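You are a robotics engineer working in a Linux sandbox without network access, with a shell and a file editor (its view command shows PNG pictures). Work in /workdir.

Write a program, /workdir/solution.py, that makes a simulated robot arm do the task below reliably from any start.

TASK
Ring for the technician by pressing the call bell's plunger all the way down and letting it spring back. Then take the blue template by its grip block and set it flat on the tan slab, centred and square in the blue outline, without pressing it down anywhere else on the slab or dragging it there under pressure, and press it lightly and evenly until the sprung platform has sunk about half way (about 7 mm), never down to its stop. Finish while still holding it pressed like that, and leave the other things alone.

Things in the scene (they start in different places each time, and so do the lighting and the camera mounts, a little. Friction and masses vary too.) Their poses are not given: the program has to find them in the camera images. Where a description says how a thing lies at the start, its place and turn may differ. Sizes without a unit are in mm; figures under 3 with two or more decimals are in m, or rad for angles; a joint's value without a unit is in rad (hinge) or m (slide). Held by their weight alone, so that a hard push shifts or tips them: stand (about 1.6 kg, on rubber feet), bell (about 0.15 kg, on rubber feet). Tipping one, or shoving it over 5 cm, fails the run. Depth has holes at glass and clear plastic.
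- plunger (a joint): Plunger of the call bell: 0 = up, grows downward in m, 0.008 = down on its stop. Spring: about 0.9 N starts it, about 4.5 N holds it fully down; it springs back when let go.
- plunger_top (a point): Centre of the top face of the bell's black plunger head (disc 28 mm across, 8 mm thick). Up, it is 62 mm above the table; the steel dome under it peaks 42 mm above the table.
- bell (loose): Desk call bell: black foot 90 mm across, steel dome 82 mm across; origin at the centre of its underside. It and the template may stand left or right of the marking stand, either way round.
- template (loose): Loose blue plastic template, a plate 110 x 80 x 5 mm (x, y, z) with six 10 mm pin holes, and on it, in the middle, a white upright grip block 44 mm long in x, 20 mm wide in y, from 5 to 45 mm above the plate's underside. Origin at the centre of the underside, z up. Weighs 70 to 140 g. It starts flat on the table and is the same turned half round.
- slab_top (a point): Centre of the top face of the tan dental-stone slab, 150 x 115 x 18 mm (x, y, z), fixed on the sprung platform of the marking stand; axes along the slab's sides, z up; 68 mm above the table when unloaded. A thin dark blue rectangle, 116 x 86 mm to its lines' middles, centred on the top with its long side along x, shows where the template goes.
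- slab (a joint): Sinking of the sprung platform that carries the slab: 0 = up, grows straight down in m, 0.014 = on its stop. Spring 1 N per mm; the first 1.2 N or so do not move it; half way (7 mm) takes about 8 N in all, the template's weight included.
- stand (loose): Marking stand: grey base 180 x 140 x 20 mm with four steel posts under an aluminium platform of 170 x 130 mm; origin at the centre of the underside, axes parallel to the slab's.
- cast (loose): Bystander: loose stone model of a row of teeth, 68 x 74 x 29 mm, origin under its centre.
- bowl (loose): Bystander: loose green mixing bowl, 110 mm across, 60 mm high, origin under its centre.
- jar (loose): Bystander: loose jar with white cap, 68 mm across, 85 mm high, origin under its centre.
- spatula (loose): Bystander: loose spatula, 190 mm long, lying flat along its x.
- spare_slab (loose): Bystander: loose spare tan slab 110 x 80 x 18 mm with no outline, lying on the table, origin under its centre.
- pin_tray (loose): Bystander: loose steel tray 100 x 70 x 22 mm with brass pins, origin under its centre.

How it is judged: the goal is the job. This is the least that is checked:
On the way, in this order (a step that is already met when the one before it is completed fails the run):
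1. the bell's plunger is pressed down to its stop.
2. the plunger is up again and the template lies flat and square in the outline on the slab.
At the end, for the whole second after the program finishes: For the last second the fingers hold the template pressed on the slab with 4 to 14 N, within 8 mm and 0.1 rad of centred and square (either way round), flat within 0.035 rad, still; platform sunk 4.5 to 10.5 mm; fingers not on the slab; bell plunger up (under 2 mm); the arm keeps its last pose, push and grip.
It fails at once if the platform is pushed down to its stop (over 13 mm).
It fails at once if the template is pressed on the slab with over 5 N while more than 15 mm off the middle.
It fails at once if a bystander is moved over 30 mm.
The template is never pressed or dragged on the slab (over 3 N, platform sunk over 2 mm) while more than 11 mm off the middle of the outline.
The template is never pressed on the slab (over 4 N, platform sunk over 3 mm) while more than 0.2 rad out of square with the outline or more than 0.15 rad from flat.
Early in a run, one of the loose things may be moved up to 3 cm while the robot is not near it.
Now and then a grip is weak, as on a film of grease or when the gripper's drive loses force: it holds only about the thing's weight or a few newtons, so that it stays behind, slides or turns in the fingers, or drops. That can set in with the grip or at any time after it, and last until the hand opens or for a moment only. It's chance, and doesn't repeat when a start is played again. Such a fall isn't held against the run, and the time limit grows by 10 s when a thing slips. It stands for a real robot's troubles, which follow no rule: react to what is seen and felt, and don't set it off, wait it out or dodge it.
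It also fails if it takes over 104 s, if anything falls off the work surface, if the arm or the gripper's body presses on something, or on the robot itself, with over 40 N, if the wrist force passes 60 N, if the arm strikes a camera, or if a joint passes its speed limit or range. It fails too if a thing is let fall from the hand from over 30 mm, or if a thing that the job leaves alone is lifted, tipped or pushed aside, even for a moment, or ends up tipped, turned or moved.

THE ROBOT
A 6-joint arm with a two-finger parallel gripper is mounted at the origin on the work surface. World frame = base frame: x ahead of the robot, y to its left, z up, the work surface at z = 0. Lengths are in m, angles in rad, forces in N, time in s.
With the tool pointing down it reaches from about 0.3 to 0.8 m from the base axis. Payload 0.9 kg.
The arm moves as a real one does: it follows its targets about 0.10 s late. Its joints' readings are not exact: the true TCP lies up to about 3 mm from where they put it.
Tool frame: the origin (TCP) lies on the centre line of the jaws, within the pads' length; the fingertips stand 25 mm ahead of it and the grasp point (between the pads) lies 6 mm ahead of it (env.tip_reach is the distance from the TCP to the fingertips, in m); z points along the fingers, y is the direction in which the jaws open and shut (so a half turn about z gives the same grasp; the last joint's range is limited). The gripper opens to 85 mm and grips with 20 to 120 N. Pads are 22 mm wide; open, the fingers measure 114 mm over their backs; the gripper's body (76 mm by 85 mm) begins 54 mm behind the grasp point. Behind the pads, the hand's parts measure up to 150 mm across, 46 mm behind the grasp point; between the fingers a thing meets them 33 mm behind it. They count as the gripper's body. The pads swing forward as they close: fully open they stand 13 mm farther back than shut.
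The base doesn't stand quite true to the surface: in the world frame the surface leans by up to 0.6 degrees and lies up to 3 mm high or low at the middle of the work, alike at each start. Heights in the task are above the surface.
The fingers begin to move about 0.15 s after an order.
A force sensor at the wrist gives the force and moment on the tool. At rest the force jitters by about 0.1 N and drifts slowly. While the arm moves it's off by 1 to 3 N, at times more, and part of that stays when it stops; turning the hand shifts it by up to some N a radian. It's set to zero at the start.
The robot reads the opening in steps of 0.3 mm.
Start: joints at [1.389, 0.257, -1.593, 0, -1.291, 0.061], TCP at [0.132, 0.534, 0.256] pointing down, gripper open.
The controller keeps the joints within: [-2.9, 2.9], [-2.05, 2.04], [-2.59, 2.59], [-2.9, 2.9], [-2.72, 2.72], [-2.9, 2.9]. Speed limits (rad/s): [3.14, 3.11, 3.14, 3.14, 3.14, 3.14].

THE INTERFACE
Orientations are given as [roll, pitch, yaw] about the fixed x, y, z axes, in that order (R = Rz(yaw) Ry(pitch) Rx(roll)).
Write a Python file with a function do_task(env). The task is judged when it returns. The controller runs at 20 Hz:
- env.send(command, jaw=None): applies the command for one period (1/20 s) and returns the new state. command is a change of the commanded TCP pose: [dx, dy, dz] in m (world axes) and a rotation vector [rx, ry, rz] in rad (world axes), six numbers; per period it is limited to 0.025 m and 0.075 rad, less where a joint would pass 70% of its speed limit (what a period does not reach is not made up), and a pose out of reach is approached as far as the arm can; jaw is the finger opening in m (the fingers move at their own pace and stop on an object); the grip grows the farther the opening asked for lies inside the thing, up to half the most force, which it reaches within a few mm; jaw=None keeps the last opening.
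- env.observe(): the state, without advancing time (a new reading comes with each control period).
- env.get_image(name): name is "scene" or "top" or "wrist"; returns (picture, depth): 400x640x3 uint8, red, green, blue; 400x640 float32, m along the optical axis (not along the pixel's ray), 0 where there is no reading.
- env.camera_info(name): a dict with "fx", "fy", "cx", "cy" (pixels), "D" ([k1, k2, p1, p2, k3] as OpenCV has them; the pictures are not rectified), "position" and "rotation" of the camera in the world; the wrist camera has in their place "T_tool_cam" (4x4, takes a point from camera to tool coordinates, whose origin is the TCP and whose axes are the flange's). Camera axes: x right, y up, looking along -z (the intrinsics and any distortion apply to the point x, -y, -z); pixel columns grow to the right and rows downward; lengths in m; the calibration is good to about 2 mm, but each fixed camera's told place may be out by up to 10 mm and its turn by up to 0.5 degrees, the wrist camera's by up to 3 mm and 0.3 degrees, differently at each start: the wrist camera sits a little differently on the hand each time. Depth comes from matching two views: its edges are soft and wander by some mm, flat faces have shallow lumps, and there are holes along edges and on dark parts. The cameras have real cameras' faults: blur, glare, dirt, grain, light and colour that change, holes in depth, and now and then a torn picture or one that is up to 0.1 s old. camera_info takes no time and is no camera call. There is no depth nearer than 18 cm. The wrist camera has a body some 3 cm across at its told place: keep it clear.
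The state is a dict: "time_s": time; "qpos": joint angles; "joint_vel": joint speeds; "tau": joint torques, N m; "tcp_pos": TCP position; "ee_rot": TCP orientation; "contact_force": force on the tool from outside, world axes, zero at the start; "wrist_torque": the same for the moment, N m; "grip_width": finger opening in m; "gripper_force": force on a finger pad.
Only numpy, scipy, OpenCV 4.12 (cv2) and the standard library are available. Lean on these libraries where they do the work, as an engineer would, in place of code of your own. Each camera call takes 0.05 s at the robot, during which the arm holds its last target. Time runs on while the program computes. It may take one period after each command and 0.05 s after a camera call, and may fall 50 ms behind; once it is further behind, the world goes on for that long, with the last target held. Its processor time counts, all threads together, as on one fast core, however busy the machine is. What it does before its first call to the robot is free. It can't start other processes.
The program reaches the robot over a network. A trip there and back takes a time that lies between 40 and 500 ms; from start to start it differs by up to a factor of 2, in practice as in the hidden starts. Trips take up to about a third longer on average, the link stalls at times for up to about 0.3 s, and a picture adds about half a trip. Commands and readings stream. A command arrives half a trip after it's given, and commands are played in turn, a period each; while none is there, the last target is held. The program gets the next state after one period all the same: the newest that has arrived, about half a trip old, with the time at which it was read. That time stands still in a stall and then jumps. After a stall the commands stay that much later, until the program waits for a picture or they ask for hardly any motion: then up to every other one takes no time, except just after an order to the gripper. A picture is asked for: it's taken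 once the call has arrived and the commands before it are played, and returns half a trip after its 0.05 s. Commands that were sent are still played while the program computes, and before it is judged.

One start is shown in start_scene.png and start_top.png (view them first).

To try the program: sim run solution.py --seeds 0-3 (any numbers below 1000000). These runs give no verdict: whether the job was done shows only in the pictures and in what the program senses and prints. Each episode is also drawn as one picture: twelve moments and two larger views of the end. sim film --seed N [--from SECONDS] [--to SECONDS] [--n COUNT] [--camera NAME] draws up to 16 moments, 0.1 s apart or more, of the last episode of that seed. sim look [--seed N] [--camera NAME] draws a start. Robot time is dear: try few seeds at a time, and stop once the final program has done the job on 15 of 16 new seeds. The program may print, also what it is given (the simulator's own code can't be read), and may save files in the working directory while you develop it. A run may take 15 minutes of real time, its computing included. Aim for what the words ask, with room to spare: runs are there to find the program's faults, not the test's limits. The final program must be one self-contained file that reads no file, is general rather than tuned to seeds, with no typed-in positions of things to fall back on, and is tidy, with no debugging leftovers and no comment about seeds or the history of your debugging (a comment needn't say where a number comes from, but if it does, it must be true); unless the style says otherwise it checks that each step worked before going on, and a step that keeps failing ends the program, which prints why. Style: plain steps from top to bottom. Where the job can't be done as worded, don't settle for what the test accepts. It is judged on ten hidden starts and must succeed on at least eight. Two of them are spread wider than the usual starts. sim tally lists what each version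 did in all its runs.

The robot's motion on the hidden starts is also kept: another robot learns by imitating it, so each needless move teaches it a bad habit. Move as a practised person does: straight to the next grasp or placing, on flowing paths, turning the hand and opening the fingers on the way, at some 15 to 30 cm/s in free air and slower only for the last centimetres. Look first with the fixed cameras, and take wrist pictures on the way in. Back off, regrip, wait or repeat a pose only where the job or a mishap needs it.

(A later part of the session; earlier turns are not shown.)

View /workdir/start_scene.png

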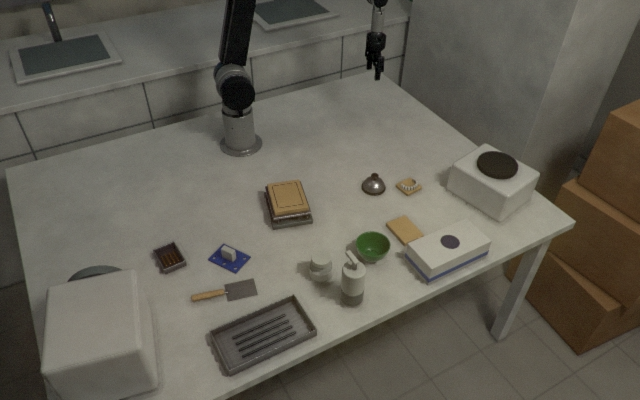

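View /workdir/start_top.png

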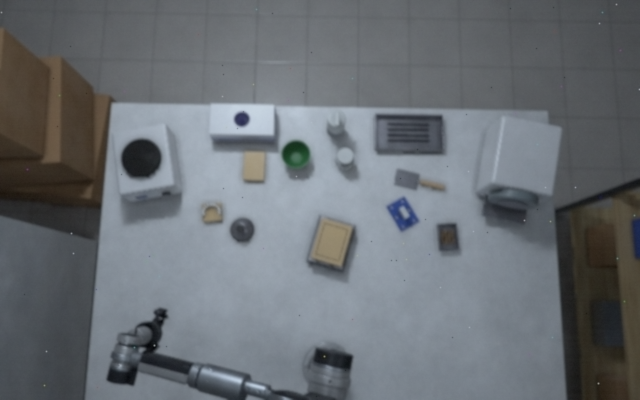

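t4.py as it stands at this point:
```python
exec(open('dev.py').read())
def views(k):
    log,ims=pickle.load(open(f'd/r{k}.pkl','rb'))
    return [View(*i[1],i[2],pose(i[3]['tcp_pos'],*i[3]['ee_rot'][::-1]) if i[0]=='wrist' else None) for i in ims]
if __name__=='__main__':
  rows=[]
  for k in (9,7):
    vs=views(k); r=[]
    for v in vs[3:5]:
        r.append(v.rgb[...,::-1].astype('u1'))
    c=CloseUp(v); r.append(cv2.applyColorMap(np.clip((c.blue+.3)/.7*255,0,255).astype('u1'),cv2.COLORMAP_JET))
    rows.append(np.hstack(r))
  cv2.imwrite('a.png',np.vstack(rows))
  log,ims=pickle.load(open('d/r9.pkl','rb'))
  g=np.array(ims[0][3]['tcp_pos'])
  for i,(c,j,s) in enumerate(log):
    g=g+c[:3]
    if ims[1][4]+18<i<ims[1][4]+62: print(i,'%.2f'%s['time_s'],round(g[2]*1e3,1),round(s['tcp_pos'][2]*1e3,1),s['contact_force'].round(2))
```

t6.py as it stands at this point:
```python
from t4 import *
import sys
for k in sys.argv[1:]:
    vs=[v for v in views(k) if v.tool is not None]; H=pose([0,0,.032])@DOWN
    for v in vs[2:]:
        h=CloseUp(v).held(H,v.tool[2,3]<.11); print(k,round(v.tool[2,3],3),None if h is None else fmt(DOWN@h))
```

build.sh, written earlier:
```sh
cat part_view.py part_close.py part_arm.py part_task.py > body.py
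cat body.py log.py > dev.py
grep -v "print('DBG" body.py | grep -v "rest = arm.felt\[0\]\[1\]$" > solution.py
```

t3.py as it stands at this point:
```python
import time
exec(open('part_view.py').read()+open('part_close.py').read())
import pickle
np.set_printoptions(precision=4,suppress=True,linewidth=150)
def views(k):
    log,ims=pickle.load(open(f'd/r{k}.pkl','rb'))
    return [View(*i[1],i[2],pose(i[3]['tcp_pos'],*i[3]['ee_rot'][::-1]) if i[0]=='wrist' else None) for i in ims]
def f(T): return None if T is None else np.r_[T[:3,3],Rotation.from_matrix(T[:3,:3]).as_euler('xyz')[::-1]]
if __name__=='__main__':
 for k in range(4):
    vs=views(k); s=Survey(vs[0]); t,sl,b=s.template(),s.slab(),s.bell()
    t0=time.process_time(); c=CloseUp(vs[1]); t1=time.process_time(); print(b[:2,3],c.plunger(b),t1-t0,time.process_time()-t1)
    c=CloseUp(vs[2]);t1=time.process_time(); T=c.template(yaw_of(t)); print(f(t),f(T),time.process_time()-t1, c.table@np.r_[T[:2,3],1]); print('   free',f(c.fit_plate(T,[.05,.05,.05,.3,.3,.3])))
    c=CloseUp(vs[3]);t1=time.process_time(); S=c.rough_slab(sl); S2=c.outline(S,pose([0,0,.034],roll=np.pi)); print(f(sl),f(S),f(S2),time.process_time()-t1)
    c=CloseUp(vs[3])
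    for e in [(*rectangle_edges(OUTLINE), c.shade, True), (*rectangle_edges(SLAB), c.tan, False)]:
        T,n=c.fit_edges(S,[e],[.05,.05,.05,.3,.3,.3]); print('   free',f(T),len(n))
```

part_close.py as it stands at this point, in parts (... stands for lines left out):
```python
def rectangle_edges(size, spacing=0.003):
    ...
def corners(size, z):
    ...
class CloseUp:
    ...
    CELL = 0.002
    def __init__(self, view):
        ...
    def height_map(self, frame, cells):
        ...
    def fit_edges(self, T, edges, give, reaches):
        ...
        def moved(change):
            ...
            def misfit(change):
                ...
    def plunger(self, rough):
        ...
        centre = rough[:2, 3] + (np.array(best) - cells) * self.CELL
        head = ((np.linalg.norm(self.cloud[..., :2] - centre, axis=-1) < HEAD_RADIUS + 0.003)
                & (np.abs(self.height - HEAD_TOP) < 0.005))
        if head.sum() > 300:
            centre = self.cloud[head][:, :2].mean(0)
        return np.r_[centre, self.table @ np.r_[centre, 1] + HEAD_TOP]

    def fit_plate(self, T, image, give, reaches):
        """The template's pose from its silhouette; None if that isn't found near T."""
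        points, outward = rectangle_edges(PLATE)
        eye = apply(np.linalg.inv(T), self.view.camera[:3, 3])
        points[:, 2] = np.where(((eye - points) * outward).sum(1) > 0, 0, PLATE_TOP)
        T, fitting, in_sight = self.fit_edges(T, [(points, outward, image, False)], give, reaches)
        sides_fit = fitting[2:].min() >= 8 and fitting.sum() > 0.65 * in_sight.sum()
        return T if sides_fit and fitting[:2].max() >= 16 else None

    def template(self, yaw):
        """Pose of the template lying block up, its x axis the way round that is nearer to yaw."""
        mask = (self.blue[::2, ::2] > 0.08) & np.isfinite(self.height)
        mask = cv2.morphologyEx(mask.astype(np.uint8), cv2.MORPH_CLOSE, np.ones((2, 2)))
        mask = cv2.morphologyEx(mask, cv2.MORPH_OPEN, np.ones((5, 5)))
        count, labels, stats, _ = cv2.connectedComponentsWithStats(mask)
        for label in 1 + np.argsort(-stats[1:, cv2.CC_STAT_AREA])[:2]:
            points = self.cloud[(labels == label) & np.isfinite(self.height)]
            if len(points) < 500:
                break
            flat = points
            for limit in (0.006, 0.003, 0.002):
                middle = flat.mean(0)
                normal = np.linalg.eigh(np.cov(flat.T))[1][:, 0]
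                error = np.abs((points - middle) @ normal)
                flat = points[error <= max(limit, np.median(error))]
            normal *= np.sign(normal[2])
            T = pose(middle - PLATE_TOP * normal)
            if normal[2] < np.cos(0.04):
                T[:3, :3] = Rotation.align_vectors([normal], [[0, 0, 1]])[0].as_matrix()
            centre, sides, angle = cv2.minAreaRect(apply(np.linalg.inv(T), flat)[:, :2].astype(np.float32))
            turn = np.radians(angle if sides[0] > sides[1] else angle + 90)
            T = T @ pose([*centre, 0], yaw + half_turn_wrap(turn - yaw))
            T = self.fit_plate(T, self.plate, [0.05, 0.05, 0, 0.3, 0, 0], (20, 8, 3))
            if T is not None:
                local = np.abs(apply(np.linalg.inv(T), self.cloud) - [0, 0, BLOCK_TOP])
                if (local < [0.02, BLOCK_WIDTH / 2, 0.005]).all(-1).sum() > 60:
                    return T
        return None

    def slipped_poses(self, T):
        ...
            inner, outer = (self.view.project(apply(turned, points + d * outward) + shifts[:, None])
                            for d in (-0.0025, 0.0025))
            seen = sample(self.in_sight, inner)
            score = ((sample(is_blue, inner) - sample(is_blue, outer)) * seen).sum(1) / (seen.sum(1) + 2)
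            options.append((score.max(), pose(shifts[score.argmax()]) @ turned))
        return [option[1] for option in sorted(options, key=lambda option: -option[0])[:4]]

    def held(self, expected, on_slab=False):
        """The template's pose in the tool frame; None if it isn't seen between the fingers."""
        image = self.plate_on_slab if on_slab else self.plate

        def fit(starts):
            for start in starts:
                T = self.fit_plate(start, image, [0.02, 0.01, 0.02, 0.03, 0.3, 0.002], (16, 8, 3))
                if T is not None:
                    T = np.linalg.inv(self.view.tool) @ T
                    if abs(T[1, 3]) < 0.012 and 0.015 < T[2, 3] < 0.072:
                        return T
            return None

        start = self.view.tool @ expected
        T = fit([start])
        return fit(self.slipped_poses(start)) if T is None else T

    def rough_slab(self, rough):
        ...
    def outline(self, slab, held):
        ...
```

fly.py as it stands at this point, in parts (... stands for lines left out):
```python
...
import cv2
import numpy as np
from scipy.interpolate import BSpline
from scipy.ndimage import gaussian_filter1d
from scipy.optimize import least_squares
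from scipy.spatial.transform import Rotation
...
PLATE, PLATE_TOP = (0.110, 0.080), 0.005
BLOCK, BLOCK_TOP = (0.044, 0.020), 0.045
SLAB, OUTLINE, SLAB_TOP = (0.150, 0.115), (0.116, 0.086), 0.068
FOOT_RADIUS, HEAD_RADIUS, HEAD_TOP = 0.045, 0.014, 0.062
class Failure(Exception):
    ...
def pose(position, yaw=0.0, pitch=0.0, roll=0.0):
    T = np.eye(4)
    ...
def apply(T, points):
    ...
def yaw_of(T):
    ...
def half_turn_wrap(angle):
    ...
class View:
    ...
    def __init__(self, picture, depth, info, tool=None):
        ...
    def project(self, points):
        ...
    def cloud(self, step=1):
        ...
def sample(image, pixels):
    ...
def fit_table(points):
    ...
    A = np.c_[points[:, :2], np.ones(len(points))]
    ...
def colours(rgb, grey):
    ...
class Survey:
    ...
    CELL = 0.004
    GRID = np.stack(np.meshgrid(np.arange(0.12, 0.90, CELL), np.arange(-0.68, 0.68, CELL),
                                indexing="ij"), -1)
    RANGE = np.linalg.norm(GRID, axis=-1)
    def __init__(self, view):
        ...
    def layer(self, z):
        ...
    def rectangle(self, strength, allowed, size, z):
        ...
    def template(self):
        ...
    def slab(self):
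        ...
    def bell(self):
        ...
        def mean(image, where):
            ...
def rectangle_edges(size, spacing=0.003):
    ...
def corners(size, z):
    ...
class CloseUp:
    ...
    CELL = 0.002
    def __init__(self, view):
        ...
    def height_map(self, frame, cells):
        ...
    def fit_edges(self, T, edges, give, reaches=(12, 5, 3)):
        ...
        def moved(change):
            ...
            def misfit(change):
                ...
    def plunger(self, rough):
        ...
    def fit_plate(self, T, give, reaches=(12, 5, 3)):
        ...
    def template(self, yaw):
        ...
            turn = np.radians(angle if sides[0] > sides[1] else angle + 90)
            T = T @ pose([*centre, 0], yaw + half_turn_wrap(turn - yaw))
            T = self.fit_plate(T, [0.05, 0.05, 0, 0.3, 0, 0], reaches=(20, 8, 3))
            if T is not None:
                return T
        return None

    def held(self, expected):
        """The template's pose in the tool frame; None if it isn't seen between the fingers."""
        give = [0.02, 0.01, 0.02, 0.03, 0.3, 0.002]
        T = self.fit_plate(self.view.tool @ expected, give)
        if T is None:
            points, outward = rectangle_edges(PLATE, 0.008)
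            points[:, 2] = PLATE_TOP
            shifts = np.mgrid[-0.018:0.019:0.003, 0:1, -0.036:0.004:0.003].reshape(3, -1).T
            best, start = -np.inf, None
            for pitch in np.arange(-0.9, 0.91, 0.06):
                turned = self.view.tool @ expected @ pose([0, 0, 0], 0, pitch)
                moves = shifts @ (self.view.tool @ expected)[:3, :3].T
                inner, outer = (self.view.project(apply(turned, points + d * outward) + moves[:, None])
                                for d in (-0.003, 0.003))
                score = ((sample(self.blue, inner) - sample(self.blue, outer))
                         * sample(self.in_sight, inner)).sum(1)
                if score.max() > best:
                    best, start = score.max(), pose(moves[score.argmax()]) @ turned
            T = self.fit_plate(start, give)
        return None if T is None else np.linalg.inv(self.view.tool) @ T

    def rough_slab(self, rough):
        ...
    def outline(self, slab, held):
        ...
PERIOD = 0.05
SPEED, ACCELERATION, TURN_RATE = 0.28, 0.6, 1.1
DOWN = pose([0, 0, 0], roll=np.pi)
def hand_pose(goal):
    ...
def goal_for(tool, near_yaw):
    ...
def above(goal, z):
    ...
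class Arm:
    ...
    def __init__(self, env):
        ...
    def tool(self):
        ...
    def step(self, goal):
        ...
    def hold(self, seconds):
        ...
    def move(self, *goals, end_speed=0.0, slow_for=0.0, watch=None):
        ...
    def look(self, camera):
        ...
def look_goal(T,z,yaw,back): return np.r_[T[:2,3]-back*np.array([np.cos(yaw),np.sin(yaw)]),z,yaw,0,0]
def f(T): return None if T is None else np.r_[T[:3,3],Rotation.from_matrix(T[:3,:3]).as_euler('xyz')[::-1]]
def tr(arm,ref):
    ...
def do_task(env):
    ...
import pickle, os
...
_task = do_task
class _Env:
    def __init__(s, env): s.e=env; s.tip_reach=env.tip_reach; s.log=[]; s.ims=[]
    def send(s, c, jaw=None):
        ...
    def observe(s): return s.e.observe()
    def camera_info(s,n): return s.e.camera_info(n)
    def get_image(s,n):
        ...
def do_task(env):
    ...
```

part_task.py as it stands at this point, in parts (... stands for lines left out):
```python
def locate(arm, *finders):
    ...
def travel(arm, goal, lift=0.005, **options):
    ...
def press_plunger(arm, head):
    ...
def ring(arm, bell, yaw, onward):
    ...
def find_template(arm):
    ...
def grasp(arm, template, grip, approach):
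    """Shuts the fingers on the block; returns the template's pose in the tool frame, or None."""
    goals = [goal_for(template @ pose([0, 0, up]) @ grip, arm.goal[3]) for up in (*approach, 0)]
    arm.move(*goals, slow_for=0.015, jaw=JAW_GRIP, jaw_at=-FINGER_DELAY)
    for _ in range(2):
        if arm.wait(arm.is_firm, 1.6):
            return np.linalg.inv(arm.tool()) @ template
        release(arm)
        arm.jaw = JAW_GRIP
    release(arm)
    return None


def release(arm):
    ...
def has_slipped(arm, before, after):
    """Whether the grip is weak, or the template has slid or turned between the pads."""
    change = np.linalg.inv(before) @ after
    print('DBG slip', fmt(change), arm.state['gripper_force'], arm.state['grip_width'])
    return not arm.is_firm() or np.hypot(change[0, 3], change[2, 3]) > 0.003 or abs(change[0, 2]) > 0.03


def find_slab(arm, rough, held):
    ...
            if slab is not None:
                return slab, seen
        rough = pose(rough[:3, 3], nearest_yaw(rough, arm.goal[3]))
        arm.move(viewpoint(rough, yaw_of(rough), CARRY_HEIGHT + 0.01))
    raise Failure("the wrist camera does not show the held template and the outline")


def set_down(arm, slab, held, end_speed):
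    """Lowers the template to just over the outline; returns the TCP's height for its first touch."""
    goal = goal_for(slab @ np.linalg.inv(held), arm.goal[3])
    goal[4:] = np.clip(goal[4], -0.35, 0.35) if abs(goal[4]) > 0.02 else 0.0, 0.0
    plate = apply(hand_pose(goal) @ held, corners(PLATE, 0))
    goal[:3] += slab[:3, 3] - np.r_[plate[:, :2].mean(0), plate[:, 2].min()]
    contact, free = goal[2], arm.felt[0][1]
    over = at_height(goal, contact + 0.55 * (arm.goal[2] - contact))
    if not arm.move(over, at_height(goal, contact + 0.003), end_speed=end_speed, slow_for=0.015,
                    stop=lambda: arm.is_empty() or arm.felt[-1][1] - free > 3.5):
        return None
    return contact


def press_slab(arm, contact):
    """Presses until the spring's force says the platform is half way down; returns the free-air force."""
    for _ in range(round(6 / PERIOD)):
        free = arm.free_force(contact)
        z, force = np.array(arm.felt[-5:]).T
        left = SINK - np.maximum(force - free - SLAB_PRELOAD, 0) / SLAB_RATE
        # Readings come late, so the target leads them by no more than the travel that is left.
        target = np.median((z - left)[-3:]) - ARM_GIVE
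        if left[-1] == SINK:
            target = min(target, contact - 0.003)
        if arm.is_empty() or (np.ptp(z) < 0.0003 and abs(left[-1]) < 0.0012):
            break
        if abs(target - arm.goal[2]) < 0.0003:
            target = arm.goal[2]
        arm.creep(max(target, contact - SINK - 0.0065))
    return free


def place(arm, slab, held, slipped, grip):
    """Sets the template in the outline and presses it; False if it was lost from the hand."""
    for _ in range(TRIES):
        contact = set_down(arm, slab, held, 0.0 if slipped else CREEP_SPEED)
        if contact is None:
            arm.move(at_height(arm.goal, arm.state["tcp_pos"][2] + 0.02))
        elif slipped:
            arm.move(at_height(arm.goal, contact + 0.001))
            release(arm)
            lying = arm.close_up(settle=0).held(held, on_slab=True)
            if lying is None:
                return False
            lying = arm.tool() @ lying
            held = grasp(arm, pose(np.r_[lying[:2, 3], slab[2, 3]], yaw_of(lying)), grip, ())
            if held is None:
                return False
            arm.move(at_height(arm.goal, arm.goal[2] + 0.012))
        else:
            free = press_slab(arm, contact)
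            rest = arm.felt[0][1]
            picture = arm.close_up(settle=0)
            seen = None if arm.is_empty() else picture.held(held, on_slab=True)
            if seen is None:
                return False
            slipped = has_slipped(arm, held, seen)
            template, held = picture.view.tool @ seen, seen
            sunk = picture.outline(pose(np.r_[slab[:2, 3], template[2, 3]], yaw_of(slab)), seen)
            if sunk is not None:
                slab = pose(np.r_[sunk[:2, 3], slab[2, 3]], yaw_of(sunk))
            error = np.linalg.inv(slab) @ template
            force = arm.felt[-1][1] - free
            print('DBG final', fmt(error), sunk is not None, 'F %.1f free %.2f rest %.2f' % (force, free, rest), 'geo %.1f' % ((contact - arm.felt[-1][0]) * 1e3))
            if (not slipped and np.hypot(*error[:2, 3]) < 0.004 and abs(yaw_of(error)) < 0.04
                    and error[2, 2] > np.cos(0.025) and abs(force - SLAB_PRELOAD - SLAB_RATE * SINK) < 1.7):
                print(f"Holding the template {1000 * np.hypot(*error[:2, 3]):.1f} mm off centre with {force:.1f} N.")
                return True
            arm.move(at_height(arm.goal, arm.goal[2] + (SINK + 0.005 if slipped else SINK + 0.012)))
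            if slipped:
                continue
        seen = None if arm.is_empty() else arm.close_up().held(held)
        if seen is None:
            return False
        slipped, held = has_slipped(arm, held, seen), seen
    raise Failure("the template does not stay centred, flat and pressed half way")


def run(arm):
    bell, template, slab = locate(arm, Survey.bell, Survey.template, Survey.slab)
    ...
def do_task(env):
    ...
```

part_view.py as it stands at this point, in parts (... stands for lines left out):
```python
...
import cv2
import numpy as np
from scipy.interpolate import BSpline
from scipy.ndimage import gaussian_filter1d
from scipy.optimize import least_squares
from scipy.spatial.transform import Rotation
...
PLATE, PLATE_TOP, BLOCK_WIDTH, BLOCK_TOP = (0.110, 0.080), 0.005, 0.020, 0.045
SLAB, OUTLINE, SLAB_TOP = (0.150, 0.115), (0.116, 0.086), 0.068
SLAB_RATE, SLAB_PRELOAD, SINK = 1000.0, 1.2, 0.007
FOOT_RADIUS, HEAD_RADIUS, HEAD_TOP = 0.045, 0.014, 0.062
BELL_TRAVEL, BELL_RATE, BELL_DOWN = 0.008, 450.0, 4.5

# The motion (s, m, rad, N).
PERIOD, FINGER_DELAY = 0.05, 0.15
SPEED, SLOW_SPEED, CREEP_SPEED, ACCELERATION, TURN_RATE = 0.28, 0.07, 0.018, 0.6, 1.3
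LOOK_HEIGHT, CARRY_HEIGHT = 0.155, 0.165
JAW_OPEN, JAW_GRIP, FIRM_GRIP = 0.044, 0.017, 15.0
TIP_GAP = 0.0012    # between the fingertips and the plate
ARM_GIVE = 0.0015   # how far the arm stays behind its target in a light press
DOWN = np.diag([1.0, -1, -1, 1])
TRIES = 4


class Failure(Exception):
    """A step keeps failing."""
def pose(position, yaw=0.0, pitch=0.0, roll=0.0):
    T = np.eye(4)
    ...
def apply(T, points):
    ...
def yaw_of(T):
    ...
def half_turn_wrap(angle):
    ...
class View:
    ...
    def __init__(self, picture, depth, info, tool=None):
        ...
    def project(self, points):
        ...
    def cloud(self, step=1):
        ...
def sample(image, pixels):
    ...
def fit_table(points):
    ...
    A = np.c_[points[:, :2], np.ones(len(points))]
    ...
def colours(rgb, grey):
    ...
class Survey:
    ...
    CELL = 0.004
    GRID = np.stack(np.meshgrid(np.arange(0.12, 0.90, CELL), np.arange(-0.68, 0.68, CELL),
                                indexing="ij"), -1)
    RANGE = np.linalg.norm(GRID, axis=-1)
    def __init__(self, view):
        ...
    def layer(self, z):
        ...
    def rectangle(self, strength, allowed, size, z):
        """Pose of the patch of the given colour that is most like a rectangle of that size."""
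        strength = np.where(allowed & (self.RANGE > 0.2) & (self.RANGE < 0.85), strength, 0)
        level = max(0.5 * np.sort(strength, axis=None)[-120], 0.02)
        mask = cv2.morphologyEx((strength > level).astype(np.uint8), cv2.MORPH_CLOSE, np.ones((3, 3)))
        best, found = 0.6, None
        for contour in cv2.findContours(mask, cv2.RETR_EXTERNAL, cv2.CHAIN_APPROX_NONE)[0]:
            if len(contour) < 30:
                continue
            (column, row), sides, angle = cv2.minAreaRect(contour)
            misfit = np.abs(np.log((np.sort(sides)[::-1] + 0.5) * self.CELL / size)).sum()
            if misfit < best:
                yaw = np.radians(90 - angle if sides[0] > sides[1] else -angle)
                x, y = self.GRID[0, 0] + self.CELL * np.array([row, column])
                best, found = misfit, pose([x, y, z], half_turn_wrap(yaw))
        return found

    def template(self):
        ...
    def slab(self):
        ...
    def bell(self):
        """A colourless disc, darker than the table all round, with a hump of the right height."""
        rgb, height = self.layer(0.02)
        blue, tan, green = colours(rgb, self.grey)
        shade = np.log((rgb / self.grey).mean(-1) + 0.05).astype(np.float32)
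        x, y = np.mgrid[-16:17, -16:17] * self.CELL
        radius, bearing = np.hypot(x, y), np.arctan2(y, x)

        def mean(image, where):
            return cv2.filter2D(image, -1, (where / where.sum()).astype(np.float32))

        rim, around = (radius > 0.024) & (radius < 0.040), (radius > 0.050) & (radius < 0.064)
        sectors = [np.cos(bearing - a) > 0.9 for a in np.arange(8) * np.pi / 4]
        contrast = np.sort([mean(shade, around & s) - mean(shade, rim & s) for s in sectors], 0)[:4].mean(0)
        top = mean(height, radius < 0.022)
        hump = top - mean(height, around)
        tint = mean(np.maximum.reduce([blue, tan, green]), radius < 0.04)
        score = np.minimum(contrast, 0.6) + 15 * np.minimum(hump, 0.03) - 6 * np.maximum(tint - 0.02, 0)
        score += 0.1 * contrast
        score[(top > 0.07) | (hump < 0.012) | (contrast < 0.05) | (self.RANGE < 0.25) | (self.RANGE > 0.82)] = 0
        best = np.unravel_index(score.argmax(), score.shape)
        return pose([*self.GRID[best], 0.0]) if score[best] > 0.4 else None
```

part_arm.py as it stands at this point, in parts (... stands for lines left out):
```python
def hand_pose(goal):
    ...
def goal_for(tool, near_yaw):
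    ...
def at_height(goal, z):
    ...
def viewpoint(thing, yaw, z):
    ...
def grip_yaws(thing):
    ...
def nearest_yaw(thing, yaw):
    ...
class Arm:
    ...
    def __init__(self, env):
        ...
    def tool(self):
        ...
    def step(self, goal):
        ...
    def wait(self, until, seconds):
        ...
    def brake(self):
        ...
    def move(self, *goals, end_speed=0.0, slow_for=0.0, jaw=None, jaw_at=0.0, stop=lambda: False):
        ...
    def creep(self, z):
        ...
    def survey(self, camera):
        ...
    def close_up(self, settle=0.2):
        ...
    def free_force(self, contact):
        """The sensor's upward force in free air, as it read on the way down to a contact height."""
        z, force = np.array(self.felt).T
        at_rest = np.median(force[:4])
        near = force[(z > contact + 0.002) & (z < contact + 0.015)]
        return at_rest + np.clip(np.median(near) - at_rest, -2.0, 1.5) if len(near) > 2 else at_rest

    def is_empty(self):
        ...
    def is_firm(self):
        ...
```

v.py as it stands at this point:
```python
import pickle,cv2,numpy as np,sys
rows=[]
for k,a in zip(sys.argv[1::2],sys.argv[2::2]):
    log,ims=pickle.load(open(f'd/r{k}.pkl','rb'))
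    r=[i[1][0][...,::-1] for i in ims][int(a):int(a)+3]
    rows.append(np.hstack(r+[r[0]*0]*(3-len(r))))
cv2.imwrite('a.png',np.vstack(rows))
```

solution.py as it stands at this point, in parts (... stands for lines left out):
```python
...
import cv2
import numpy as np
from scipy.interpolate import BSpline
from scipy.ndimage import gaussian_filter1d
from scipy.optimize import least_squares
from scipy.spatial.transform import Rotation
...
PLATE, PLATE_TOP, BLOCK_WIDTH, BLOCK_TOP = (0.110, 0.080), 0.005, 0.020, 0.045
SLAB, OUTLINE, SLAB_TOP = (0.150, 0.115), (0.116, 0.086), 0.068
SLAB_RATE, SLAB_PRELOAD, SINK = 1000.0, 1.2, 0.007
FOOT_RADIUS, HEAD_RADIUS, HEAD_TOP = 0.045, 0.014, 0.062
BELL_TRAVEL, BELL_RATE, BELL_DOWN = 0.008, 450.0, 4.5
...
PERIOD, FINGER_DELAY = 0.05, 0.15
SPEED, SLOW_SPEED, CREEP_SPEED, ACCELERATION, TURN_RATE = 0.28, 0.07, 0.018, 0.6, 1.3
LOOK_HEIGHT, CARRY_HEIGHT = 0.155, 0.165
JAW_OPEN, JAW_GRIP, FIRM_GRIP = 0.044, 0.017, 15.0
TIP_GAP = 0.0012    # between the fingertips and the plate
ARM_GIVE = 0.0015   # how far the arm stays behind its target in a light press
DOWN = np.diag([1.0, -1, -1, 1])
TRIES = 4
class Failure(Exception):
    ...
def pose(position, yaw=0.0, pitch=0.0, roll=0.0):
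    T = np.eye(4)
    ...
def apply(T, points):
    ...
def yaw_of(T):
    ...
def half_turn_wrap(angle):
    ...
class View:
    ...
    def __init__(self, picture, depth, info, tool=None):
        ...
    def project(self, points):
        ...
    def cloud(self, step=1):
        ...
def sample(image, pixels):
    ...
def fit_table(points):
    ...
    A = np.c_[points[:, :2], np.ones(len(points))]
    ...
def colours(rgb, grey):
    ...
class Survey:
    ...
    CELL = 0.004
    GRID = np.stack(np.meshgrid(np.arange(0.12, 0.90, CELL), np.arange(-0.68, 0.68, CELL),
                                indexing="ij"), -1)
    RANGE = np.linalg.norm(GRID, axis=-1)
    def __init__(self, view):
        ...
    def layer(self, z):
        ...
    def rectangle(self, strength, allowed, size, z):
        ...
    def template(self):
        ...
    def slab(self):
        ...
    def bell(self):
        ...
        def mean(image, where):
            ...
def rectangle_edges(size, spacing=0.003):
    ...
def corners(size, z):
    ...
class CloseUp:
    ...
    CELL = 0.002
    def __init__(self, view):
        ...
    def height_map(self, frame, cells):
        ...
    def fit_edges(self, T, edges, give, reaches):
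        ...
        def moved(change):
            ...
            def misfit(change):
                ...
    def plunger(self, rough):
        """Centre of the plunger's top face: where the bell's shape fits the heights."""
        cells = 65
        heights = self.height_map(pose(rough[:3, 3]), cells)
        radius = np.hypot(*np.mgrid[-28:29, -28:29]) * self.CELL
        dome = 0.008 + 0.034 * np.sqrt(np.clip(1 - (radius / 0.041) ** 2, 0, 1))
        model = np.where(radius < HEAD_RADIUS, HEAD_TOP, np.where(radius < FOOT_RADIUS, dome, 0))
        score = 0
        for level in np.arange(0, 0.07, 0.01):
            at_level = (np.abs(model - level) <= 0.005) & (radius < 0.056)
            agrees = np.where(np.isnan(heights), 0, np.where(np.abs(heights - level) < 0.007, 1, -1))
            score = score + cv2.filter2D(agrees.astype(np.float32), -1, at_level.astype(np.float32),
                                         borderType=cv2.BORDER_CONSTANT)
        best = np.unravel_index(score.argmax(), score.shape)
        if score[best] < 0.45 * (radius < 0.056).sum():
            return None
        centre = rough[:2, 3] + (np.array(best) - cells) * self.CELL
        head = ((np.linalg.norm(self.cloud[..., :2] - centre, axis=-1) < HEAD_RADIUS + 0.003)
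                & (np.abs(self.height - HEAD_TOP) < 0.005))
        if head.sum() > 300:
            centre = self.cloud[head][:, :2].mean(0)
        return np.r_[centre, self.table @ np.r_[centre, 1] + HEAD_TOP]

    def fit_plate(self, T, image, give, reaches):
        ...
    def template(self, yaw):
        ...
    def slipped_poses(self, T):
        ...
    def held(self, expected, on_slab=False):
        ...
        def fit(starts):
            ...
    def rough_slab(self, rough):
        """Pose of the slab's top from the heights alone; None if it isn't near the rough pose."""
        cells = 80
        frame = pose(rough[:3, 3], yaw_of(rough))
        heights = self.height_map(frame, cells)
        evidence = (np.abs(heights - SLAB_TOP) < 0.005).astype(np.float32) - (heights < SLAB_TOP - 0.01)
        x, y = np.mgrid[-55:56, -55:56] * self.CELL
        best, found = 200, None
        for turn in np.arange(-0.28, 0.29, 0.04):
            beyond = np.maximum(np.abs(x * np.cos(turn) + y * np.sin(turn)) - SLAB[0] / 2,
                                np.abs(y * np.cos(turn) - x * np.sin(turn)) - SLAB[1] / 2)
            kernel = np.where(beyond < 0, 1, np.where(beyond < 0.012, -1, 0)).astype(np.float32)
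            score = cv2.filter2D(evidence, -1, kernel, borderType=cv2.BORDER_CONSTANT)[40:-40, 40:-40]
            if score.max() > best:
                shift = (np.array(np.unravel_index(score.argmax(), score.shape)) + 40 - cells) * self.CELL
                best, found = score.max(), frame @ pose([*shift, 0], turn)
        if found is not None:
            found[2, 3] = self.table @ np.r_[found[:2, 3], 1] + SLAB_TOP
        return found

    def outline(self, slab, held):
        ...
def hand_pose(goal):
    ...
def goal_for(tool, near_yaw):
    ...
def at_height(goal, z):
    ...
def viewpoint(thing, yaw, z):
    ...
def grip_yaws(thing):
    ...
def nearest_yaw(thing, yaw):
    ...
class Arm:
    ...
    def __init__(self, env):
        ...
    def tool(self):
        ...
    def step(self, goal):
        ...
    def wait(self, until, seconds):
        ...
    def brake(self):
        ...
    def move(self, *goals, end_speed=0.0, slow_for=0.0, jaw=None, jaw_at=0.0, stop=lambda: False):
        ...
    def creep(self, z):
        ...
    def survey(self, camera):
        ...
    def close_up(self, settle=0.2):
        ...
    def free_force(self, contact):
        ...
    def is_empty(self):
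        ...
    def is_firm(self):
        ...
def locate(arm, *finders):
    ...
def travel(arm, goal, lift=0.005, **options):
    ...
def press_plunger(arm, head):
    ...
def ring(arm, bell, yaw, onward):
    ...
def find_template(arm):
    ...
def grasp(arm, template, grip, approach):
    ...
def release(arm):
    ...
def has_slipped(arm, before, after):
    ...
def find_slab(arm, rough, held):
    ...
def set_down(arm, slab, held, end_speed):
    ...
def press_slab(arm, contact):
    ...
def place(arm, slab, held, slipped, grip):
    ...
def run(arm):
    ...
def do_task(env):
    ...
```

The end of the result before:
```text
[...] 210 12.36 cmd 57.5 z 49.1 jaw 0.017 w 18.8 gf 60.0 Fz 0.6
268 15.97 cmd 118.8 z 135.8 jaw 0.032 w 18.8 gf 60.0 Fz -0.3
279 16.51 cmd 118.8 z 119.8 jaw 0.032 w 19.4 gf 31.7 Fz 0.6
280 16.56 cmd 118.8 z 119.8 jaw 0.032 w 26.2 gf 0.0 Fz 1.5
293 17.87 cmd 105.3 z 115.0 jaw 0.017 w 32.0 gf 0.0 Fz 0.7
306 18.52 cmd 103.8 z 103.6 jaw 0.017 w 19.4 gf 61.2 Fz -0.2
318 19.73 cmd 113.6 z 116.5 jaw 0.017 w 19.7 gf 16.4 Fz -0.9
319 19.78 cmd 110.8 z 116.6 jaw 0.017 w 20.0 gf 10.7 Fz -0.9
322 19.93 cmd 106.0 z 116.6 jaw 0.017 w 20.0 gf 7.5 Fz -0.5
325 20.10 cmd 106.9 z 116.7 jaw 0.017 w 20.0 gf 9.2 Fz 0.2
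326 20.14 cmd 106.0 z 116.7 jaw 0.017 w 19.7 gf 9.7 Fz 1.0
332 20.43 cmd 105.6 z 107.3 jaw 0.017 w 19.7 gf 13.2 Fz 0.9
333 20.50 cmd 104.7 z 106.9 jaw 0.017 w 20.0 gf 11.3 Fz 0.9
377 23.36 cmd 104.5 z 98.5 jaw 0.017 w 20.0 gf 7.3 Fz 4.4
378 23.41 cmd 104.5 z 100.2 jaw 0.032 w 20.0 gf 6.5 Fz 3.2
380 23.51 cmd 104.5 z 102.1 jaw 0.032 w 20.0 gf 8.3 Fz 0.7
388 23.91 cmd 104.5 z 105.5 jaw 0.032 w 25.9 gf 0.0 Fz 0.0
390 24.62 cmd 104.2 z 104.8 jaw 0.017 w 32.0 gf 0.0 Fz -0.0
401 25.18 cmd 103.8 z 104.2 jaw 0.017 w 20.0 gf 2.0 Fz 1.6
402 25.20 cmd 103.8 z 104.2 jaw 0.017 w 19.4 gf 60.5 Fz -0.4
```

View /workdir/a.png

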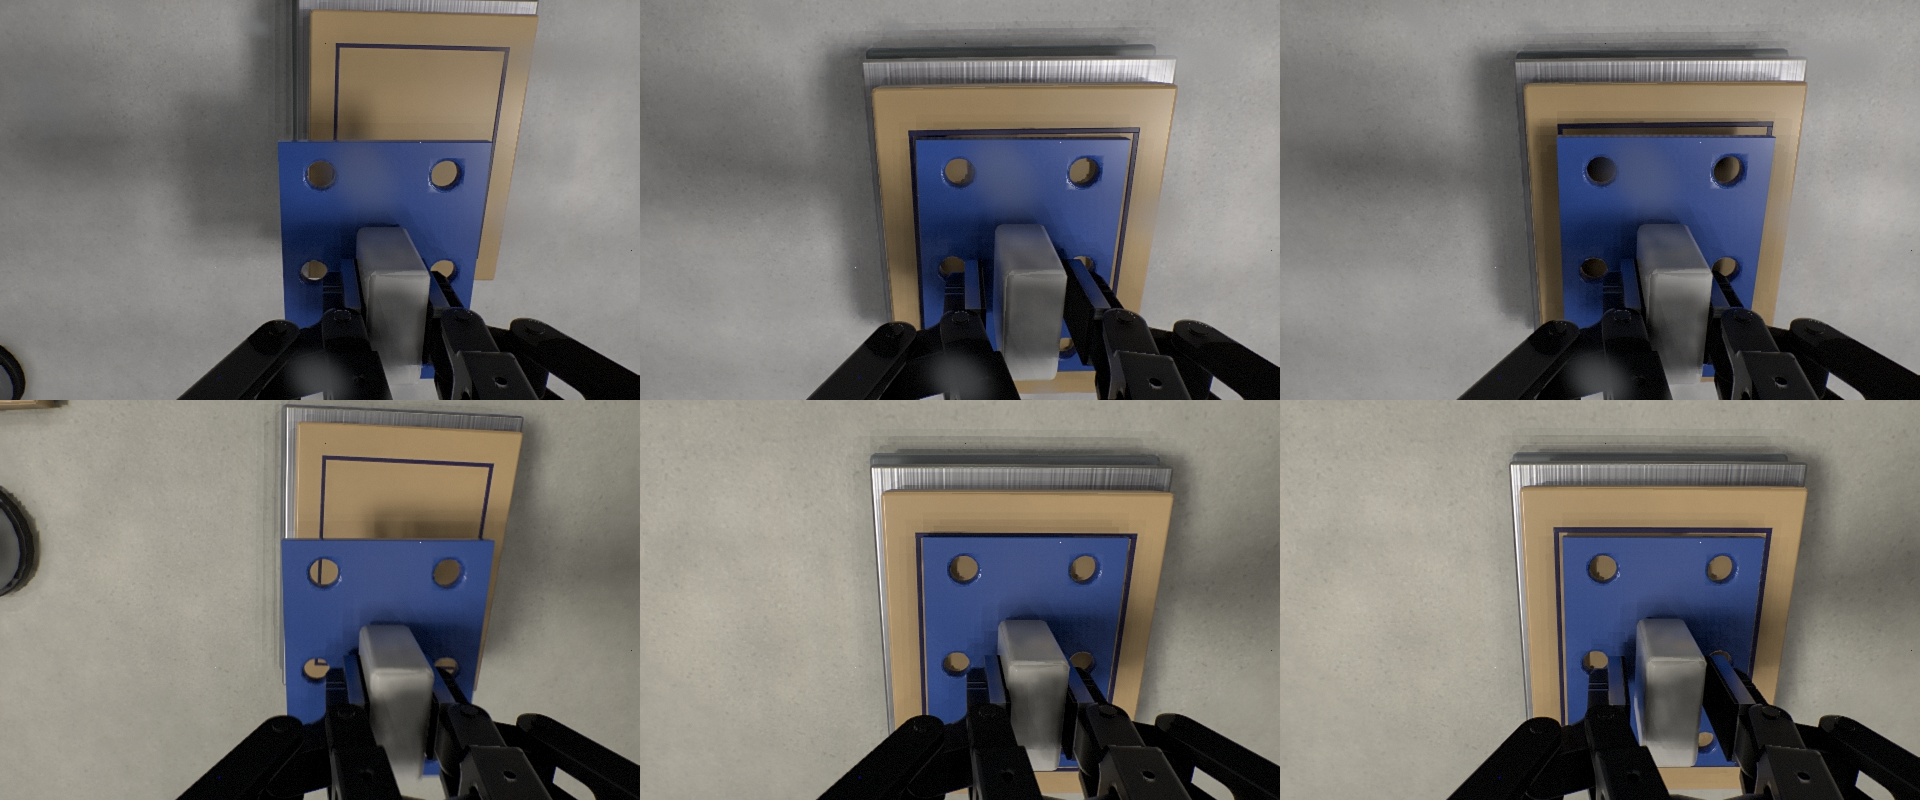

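```bash
cd /workdir; cat > t12.py <<'E'
from t4 import *
out=[]
for k in (25,13,26):
    v=views(k)[3]; c=CloseUp(v); h=c.held(pose([0,0,.032])@DOWN); print(fmt(DOWN@h))
    T=v.tool@pose(h[:3,3],yaw_of(h))@DOWN
    row=[]
    for sg in (1,-1):
        x,y=np.meshgrid(np.arange(-.012,.058,.00025),sg*np.arange(.034,.046,.0001),indexing='ij')
        px=v.project(apply(T,np.dstack([x,y,0*x+.005])))
        row+=[sample(v.rgb,px)[::-1,:,::-1].astype('u1'),cv2.applyColorMap(np.clip((sample(c.plate,px)[::-1]+.4)*255,0,255).astype('u1'),cv2.COLORMAP_JET)]
    out.append(np.hstack(row))
cv2.imwrite('a.png',cv2.resize(np.hstack(out),None,fx=1.3,fy=2))
E
python3 t12.py
```

View /workdir/a.png

```text
[-0.8, 1.0, -31.3, 0.003, -0.04, 0.0]
[-1.8, -0.1, -31.7, -0.003, 0.014, -0.0]
[-0.7, 0.1, -32.7, -0.001, -0.022, -0.0]
```

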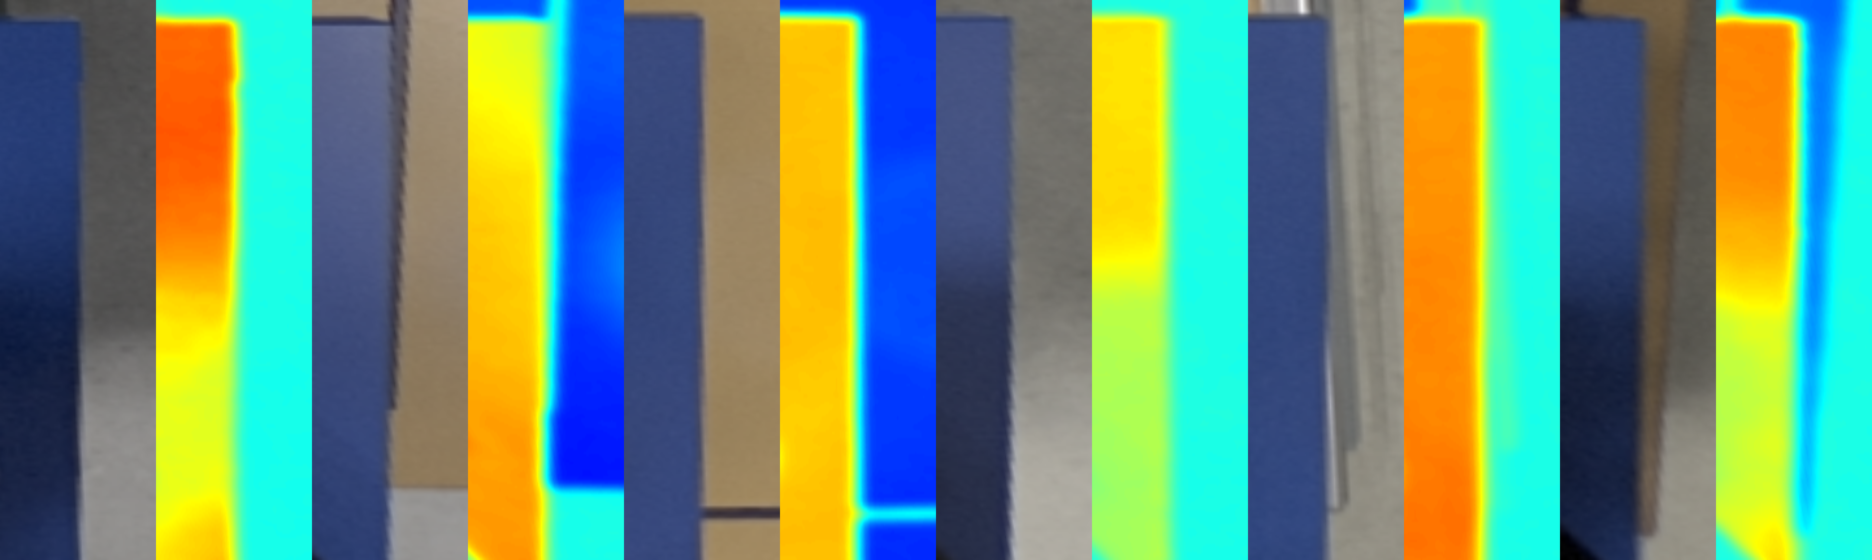

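```bash
cd /workdir; python3 - <<'E'
s=open('part_close.py').read()
a=s.index("    def fit_plate"); b=s.index("    def template(self, yaw")
s=s[:a]+'''    def fit_plate(self, T, give, reach):
        """The template's pose from its silhouette; None if that isn't found near T."""
        points, outward = rectangle_edges(PLATE)
        eye = apply(np.linalg.inv(T), self.view.camera[:3, 3])
        points[:, 2] = np.where(((eye - points) * outward).sum(1) > 0, 0, PLATE_TOP)
        T = self.fit_edges(T, [(points, outward, self.plate, False)], give, (reach, 8))[0]
        behind = self.view.project(apply(T, points + 0.002 * outward))
        on_slab = sample(self.plate_on_slab, behind[None])[0] < 0.08
        edges = [(points[which], outward[which], image, False)
                 for which, image in ((on_slab, self.plate_on_slab), (~on_slab, self.plate)) if which.any()]
        T, fitting, in_sight = self.fit_edges(T, edges, give, (8, 3))
        sides_fit = fitting[2:].min() >= 8 and fitting.sum() > 0.65 * in_sight.sum()
        return T if sides_fit and fitting[:2].max() >= 16 else None

'''+s[b:]
s=s.replace("self.fit_plate(T, self.plate, [0.05, 0.05, 0, 0.3, 0, 0], (20, 8, 3))","self.fit_plate(T, [0.05, 0.05, 0, 0.3, 0, 0], 20)")
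s=s.replace("self.fit_plate(start, image, [0.02, 0.01, 0.02, 0.03, 0.3, 0.002], (16, 8, 3))","self.fit_plate(start, [0.02, 0.01, 0.02, 0.03, 0.3, 0.002], 16)")
s=s.replace("def held(self, expected, on_slab=False)","def held(self, expected)").replace('''        image = self.plate_on_slab if on_slab else self.plate

''','')
open('part_close.py','w').write(s)
s=open('part_task.py').read()
s=s.replace(", on_slab=True","")
open('part_task.py','w').write(s)
E
sh build.sh; cat > t6.py <<'E'
from t4 import *
import sys
for k in sys.argv[1:]:
    vs=[v for v in views(k) if v.tool is not None]; H=pose([0,0,.032])@DOWN; print(k,CloseUp(vs[1]).template(0) is not None,end=' ')
    for v in vs[2:]:
        h=CloseUp(v).held(H); print(None if h is None else np.array(fmt(DOWN@h))[[0,2,4]].tolist(),end=' ')
    print()
E
python3 t6.py 4 5 6 7 8 9 10 11 12 13 14 16 17 18 19 20 21 22 23 24 25 26 27
```

```text
4 True [-1.1, -34.5, -0.002] [-1.3, -34.9, -0.006] 
5 True [0.1, -34.3, -0.002] [0.3, -34.0, -0.006] 
6 True [-1.8, -34.1, 0.008] [-2.4, -34.9, -0.006] 
7 True [-0.3, -31.4, -0.002] [-0.2, -31.2, -0.001] [-0.1, -28.6, -0.001] [1.7, -28.9, -0.001] [1.3, -29.5, -0.002] [0.4, -30.1, 0.002] [-1.7, -31.5, -0.001] 
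8 True [-1.7, -31.6, 0.011] [-2.0, -31.9, 0.003] [-1.8, -30.2, 0.0] [-0.3, -30.6, -0.001] [-0.5, -30.3, 0.005] [-0.6, -29.2, 0.005] [-0.3, -30.6, 0.0] 
9 True [-1.2, -33.0, 0.004] [-1.1, -32.9, 0.007] [-0.8, -29.9, 0.004] [-0.3, -31.7, 0.0] [-0.4, -31.4, 0.006] None None [-1.4, -33.2, 0.001] [-1.2, -33.0, 0.001] [-1.1, -32.8, 0.003] [0.3, -31.8, 0.0] [0.2, -31.5, 0.005] [0.4, -30.6, -0.002] [0.9, -31.7, -0.0] 
10 True [-0.2, -31.2, -0.001] [0.0, -31.0, -0.001] 
11 True [-1.8, -34.4, 0.001] [-2.2, -35.1, -0.005] 
12 True [-1.5, -33.3, 0.0] [-1.4, -33.3, 0.004] 
13 True [-2.0, -31.9, 0.006] [-2.2, -32.2, 0.005] 
14 True None [-1.3, -29.6, 0.0] [-1.5, -30.4, -0.007] 
16 True [4.0, -46.0, -0.14] [4.0, -46.0, -0.139] [4.2, -46.2, -0.152] None 
17 True [-1.8, -30.8, -0.001] [-2.0, -29.2, 0.005] [-4.2, -30.5, 0.003] [-4.7, -31.7, -0.004] [-4.7, -31.8, -0.002] 
18 True [8.6, -42.7, -0.238] [7.8, -46.0, -0.295] [0.7, -29.8, -0.003] [-1.9, -29.7, -0.008] [0.4, -27.9, 0.011] [-0.5, -30.3, 0.001] [-0.6, -31.5, -0.012] 
19 True [-15.9, -43.4, 0.357] [-16.8, -46.3, 0.354] [0.6, -32.0, 0.003] [0.5, -31.9, -0.001] 
20 True [-0.3, -34.4, -0.008] [-0.7, -34.2, 0.01] 
21 True [-1.6, -30.6, -0.01] [-2.0, -31.1, -0.003] 
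22 True [-1.8, -31.2, -0.003] [-2.1, -31.5, -0.002] 
23 True None [-1.5, -32.3, -0.006] [-1.6, -32.0, 0.009] 
24 True [-1.0, -31.6, -0.0] [-1.2, -31.2, 0.002] 
25 True [-0.9, -31.5, -0.045] [-0.6, -32.5, -0.018] [0.9, -29.4, -0.016] [0.8, -29.5, -0.009] 
26 True [-0.9, -32.8, -0.026] [-0.5, -37.4, -0.012] [-1.1, -39.6, 0.006] [0.2, -30.8, -0.012] [0.4, -32.2, 0.001] [0.6, -30.3, -0.005] [0.3, -30.4, -0.002] 
27 True [-2.3, -33.2, -0.002] [-2.6, -33.3, -0.004]
```

```bash
cd /workdir; python3 - <<'E'
s=open('part_task.py').read()
s=s.replace("abs(change[0, 2]) > 0.03","abs(change[0, 2]) > 0.06").replace("arm.is_firm, 1.6","arm.is_firm, 2.0")
a=s.index("def set_down"); b=s.index("def press_slab")
s=s[:a]+'''def set_down(arm, slab, held, slipped):
    """Lowers the template to just over the outline.

    Returns the TCP's height for the first touch, or None if the template fell or touched too early.
    """
    goal = goal_for(slab @ np.linalg.inv(held), arm.goal[3])
    goal[4:] = np.clip(goal[4], -0.35, 0.35) if slipped else 0.0, 0.0
    plate = apply(hand_pose(goal) @ held, corners(PLATE, 0))
    goal[:3] += slab[:3, 3] - np.r_[plate[:, :2].mean(0), plate[:, 2].min()]
    contact, free = goal[2], arm.felt[0][1]
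    clearance, end_speed = (0.001, 0.0) if slipped else (0.003, CREEP_SPEED)
    arrived = arm.move(at_height(goal, contact + 0.55 * (arm.goal[2] - contact)),
                       at_height(goal, contact + clearance), end_speed=end_speed, slow_for=0.015,
                       stop=lambda: arm.is_empty() or arm.felt[-1][1] - free > 3.5)
    return contact if arrived else None


def regrip(arm, slab, held, grip):
    """Lets go of the template on the slab and takes it anew; returns its pose in the hand, or None."""
    release(arm)
    lying = arm.close_up(settle=0).held(held)
    if lying is None:
        return None
    lying = arm.tool() @ lying
    return grasp(arm, pose(np.r_[lying[:2, 3], slab[2, 3]], yaw_of(lying)), grip, ())


'''+s[b:]
a=s.index("def place("); b=s.index("def run(")
s=s[:a]+'''def place(arm, slab, held, slipped, grip):
    """Sets the template in the outline and presses it; False if it was lost from the hand."""
    for tries_left in reversed(range(TRIES + 1)):
        contact = set_down(arm, slab, held, slipped)
        if contact is None:
            arm.move(at_height(arm.goal, arm.state["tcp_pos"][2] + 0.02))
        elif slipped:
            held = regrip(arm, slab, held, grip)
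            if held is None:
                return False
            arm.move(at_height(arm.goal, arm.goal[2] + 0.012))
        else:
            free = press_slab(arm, contact)
            rest = arm.felt[0][1]
            picture = arm.close_up(settle=0)
            seen = None if arm.is_empty() else picture.held(held)
            if seen is None:
                return False
            template = picture.view.tool @ seen
            sunk = picture.outline(pose(np.r_[slab[:2, 3], template[2, 3]], yaw_of(slab)), seen)
            if sunk is not None:
                slab = pose(np.r_[sunk[:2, 3], slab[2, 3]], yaw_of(sunk))
            error = np.linalg.inv(slab) @ template
            offset, force = np.hypot(*error[:2, 3]), arm.felt[-1][1] - free
            slipped, held = has_slipped(arm, held, seen) or error[2, 2] < np.cos(0.028), seen
            print('DBG final', fmt(error), sunk is not None, 'F %.1f free %.2f rest %.2f' % (force, free, rest), 'geo %.1f' % ((contact - arm.felt[-1][0]) * 1e3))
            half_way = abs(force - SLAB_PRELOAD - SLAB_RATE * SINK) < 1.7
            if half_way and not slipped and offset < 0.004 and abs(yaw_of(error)) < 0.04:
                print(f"Done: holding the template {1000 * offset:.1f} mm off centre with {force:.1f} N.")
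                return True
            if not tries_left:
                break
            arm.move(at_height(arm.goal, arm.goal[2] + SINK + (0.005 if slipped else 0.012)))
            if slipped:
                continue
        seen = None if arm.is_empty() else arm.close_up().held(held)
        if seen is None:
            return False
        slipped, held = has_slipped(arm, held, seen), seen
    raise Failure("the template does not stay centred, flat and pressed half way")


'''+s[b:]
open('part_task.py','w').write(s)
s=open('part_view.py').read()
s=s.replace("0.017, 15.0","0.017, 35.0").replace("ARM_GIVE = 0.0015","ARM_GIVE = 0.0013")
open('part_view.py','w').write(s)
s=open('part_arm.py').read()
s=s.replace("-2.0, 1.5)","-1.5, 0.8)")
open('part_arm.py','w').write(s)
E
sh build.sh; cat > t13.py <<'E'
src=open('dev.py').read()
src=src.replace("        if score[best] < 0.45 *","        print('bell %.2f'%(score[best]/(radius<.056).sum()),end=' ')\n        if score[best] < 0.45 *").replace("        if found is not None:\n            found[2, 3]","        print('slab',int(best),end=' ')\n        if found is not None:\n            found[2, 3]").replace("        return pose([*self.GRID[best], 0.0])","        print('top %.2f'%score[best],end=' ')\n        return pose([*self.GRID[best], 0.0])").replace("        return found\n\n    def template(self):","        print('mis %.2f'%best,end=' ')\n        return found\n\n    def template(self):")
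exec(src)
def views(k):
    log,ims=pickle.load(open(f'd/r{k}.pkl','rb'))
    return [View(*i[1],i[2],pose(i[3]['tcp_pos'],*i[3]['ee_rot'][::-1]) if i[0]=='wrist' else None) for i in ims]
for k in [4,5,10,11,12,13,14,15,16,17,19,20,21,22,24,25,26,27]:
    vs=views(k); print(k,end=' '); s=Survey(vs[0]); b,t,sl=s.bell(),s.template(),s.slab(); p=CloseUp(vs[1]).plunger(b); S=CloseUp(vs[3]).rough_slab(sl)
    print((p[:2]-b[:2,3])*1e3, None if S is None else (S[:2,3]-sl[:2,3])*1e3)
E
python3 t13.py
```

```text
4 top 0.92 mis 0.01 mis 0.07 bell 0.84 slab 2240 [ 2.6529 -5.3195] [-3.6683  1.5949]
5 top 1.02 mis 0.05 mis 0.12 bell 0.81 slab 2175 [ 17.1127 -27.1012] [  9.2848 -17.8268]
10 top 0.90 mis 0.06 mis 0.11 bell 0.81 slab 2581 [2.4131 5.0803] [ 5.5679 12.2065]
11 top 0.94 mis 0.04 mis 0.09 bell 0.77 slab 2635 [18.9608 -2.071 ] [12.6491  0.    ]
12 top 1.02 mis 0.03 mis 0.08 bell 0.81 slab 2475 [5.1984 5.8929] [6.5966 2.9128]
13 top 0.99 mis 0.03 mis 0.10 bell 0.82 slab 2699 [-9.4636 -8.465 ] [ 1.2649 29.093 ]
14 top 0.87 mis 0.05 mis 0.09 bell 0.85 slab 200 [ 9.857  11.3852] None
15 top 0.97 mis 0.04 mis 0.10 bell 0.82 slab 4401 [-2.3745  0.365 ] [25.1029 13.3359]
16 top 1.00 mis 0.08 mis 0.16 bell 0.83 slab 2037 [1.7201 7.8399] [-2.3935  1.507 ]
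17 top 0.87 mis 0.08 mis 0.13 bell 0.84 slab 2044 [-4.9634  0.1083] [-7.8561 -1.5108]
19 top 0.95 mis 0.04 mis 0.07 bell 0.81 slab 2404 [  6.1617 -10.8254] [-9.3405 10.9888]
20 top 1.04 mis 0.02 mis 0.02 bell 0.76 slab 1762 [ -8.3952 -11.9475] [ -8.1365 -12.8762]
21 top 0.99 mis 0.02 mis 0.10 bell 0.87 slab 2286 [ 8.6933 21.8866] [-11.8054  30.3419]
22 top 0.98 mis 0.03 mis 0.10 bell 0.83 slab 2276 [1.0535 3.5028] [-2.1423  1.8468]
24 top 0.96 mis 0.01 mis 0.05 bell 0.73 slab 2076 [ -4.6031 -22.1223] [-12. -32.]
25 top 1.11 mis 0.01 mis 0.06 bell 0.86 slab 2554 [18.485   4.0158] [  5.9385 -28.9264]
26 top 1.13 mis 0.09 mis 0.03 bell 0.85 slab 2240 [ 6.4428 10.4192] [  8. -16.]
27 top 0.92 mis 0.05 mis 0.09 bell 0.85 slab 2719 [ 4.2567 15.6209] [ 0.7155 18.4252]
```

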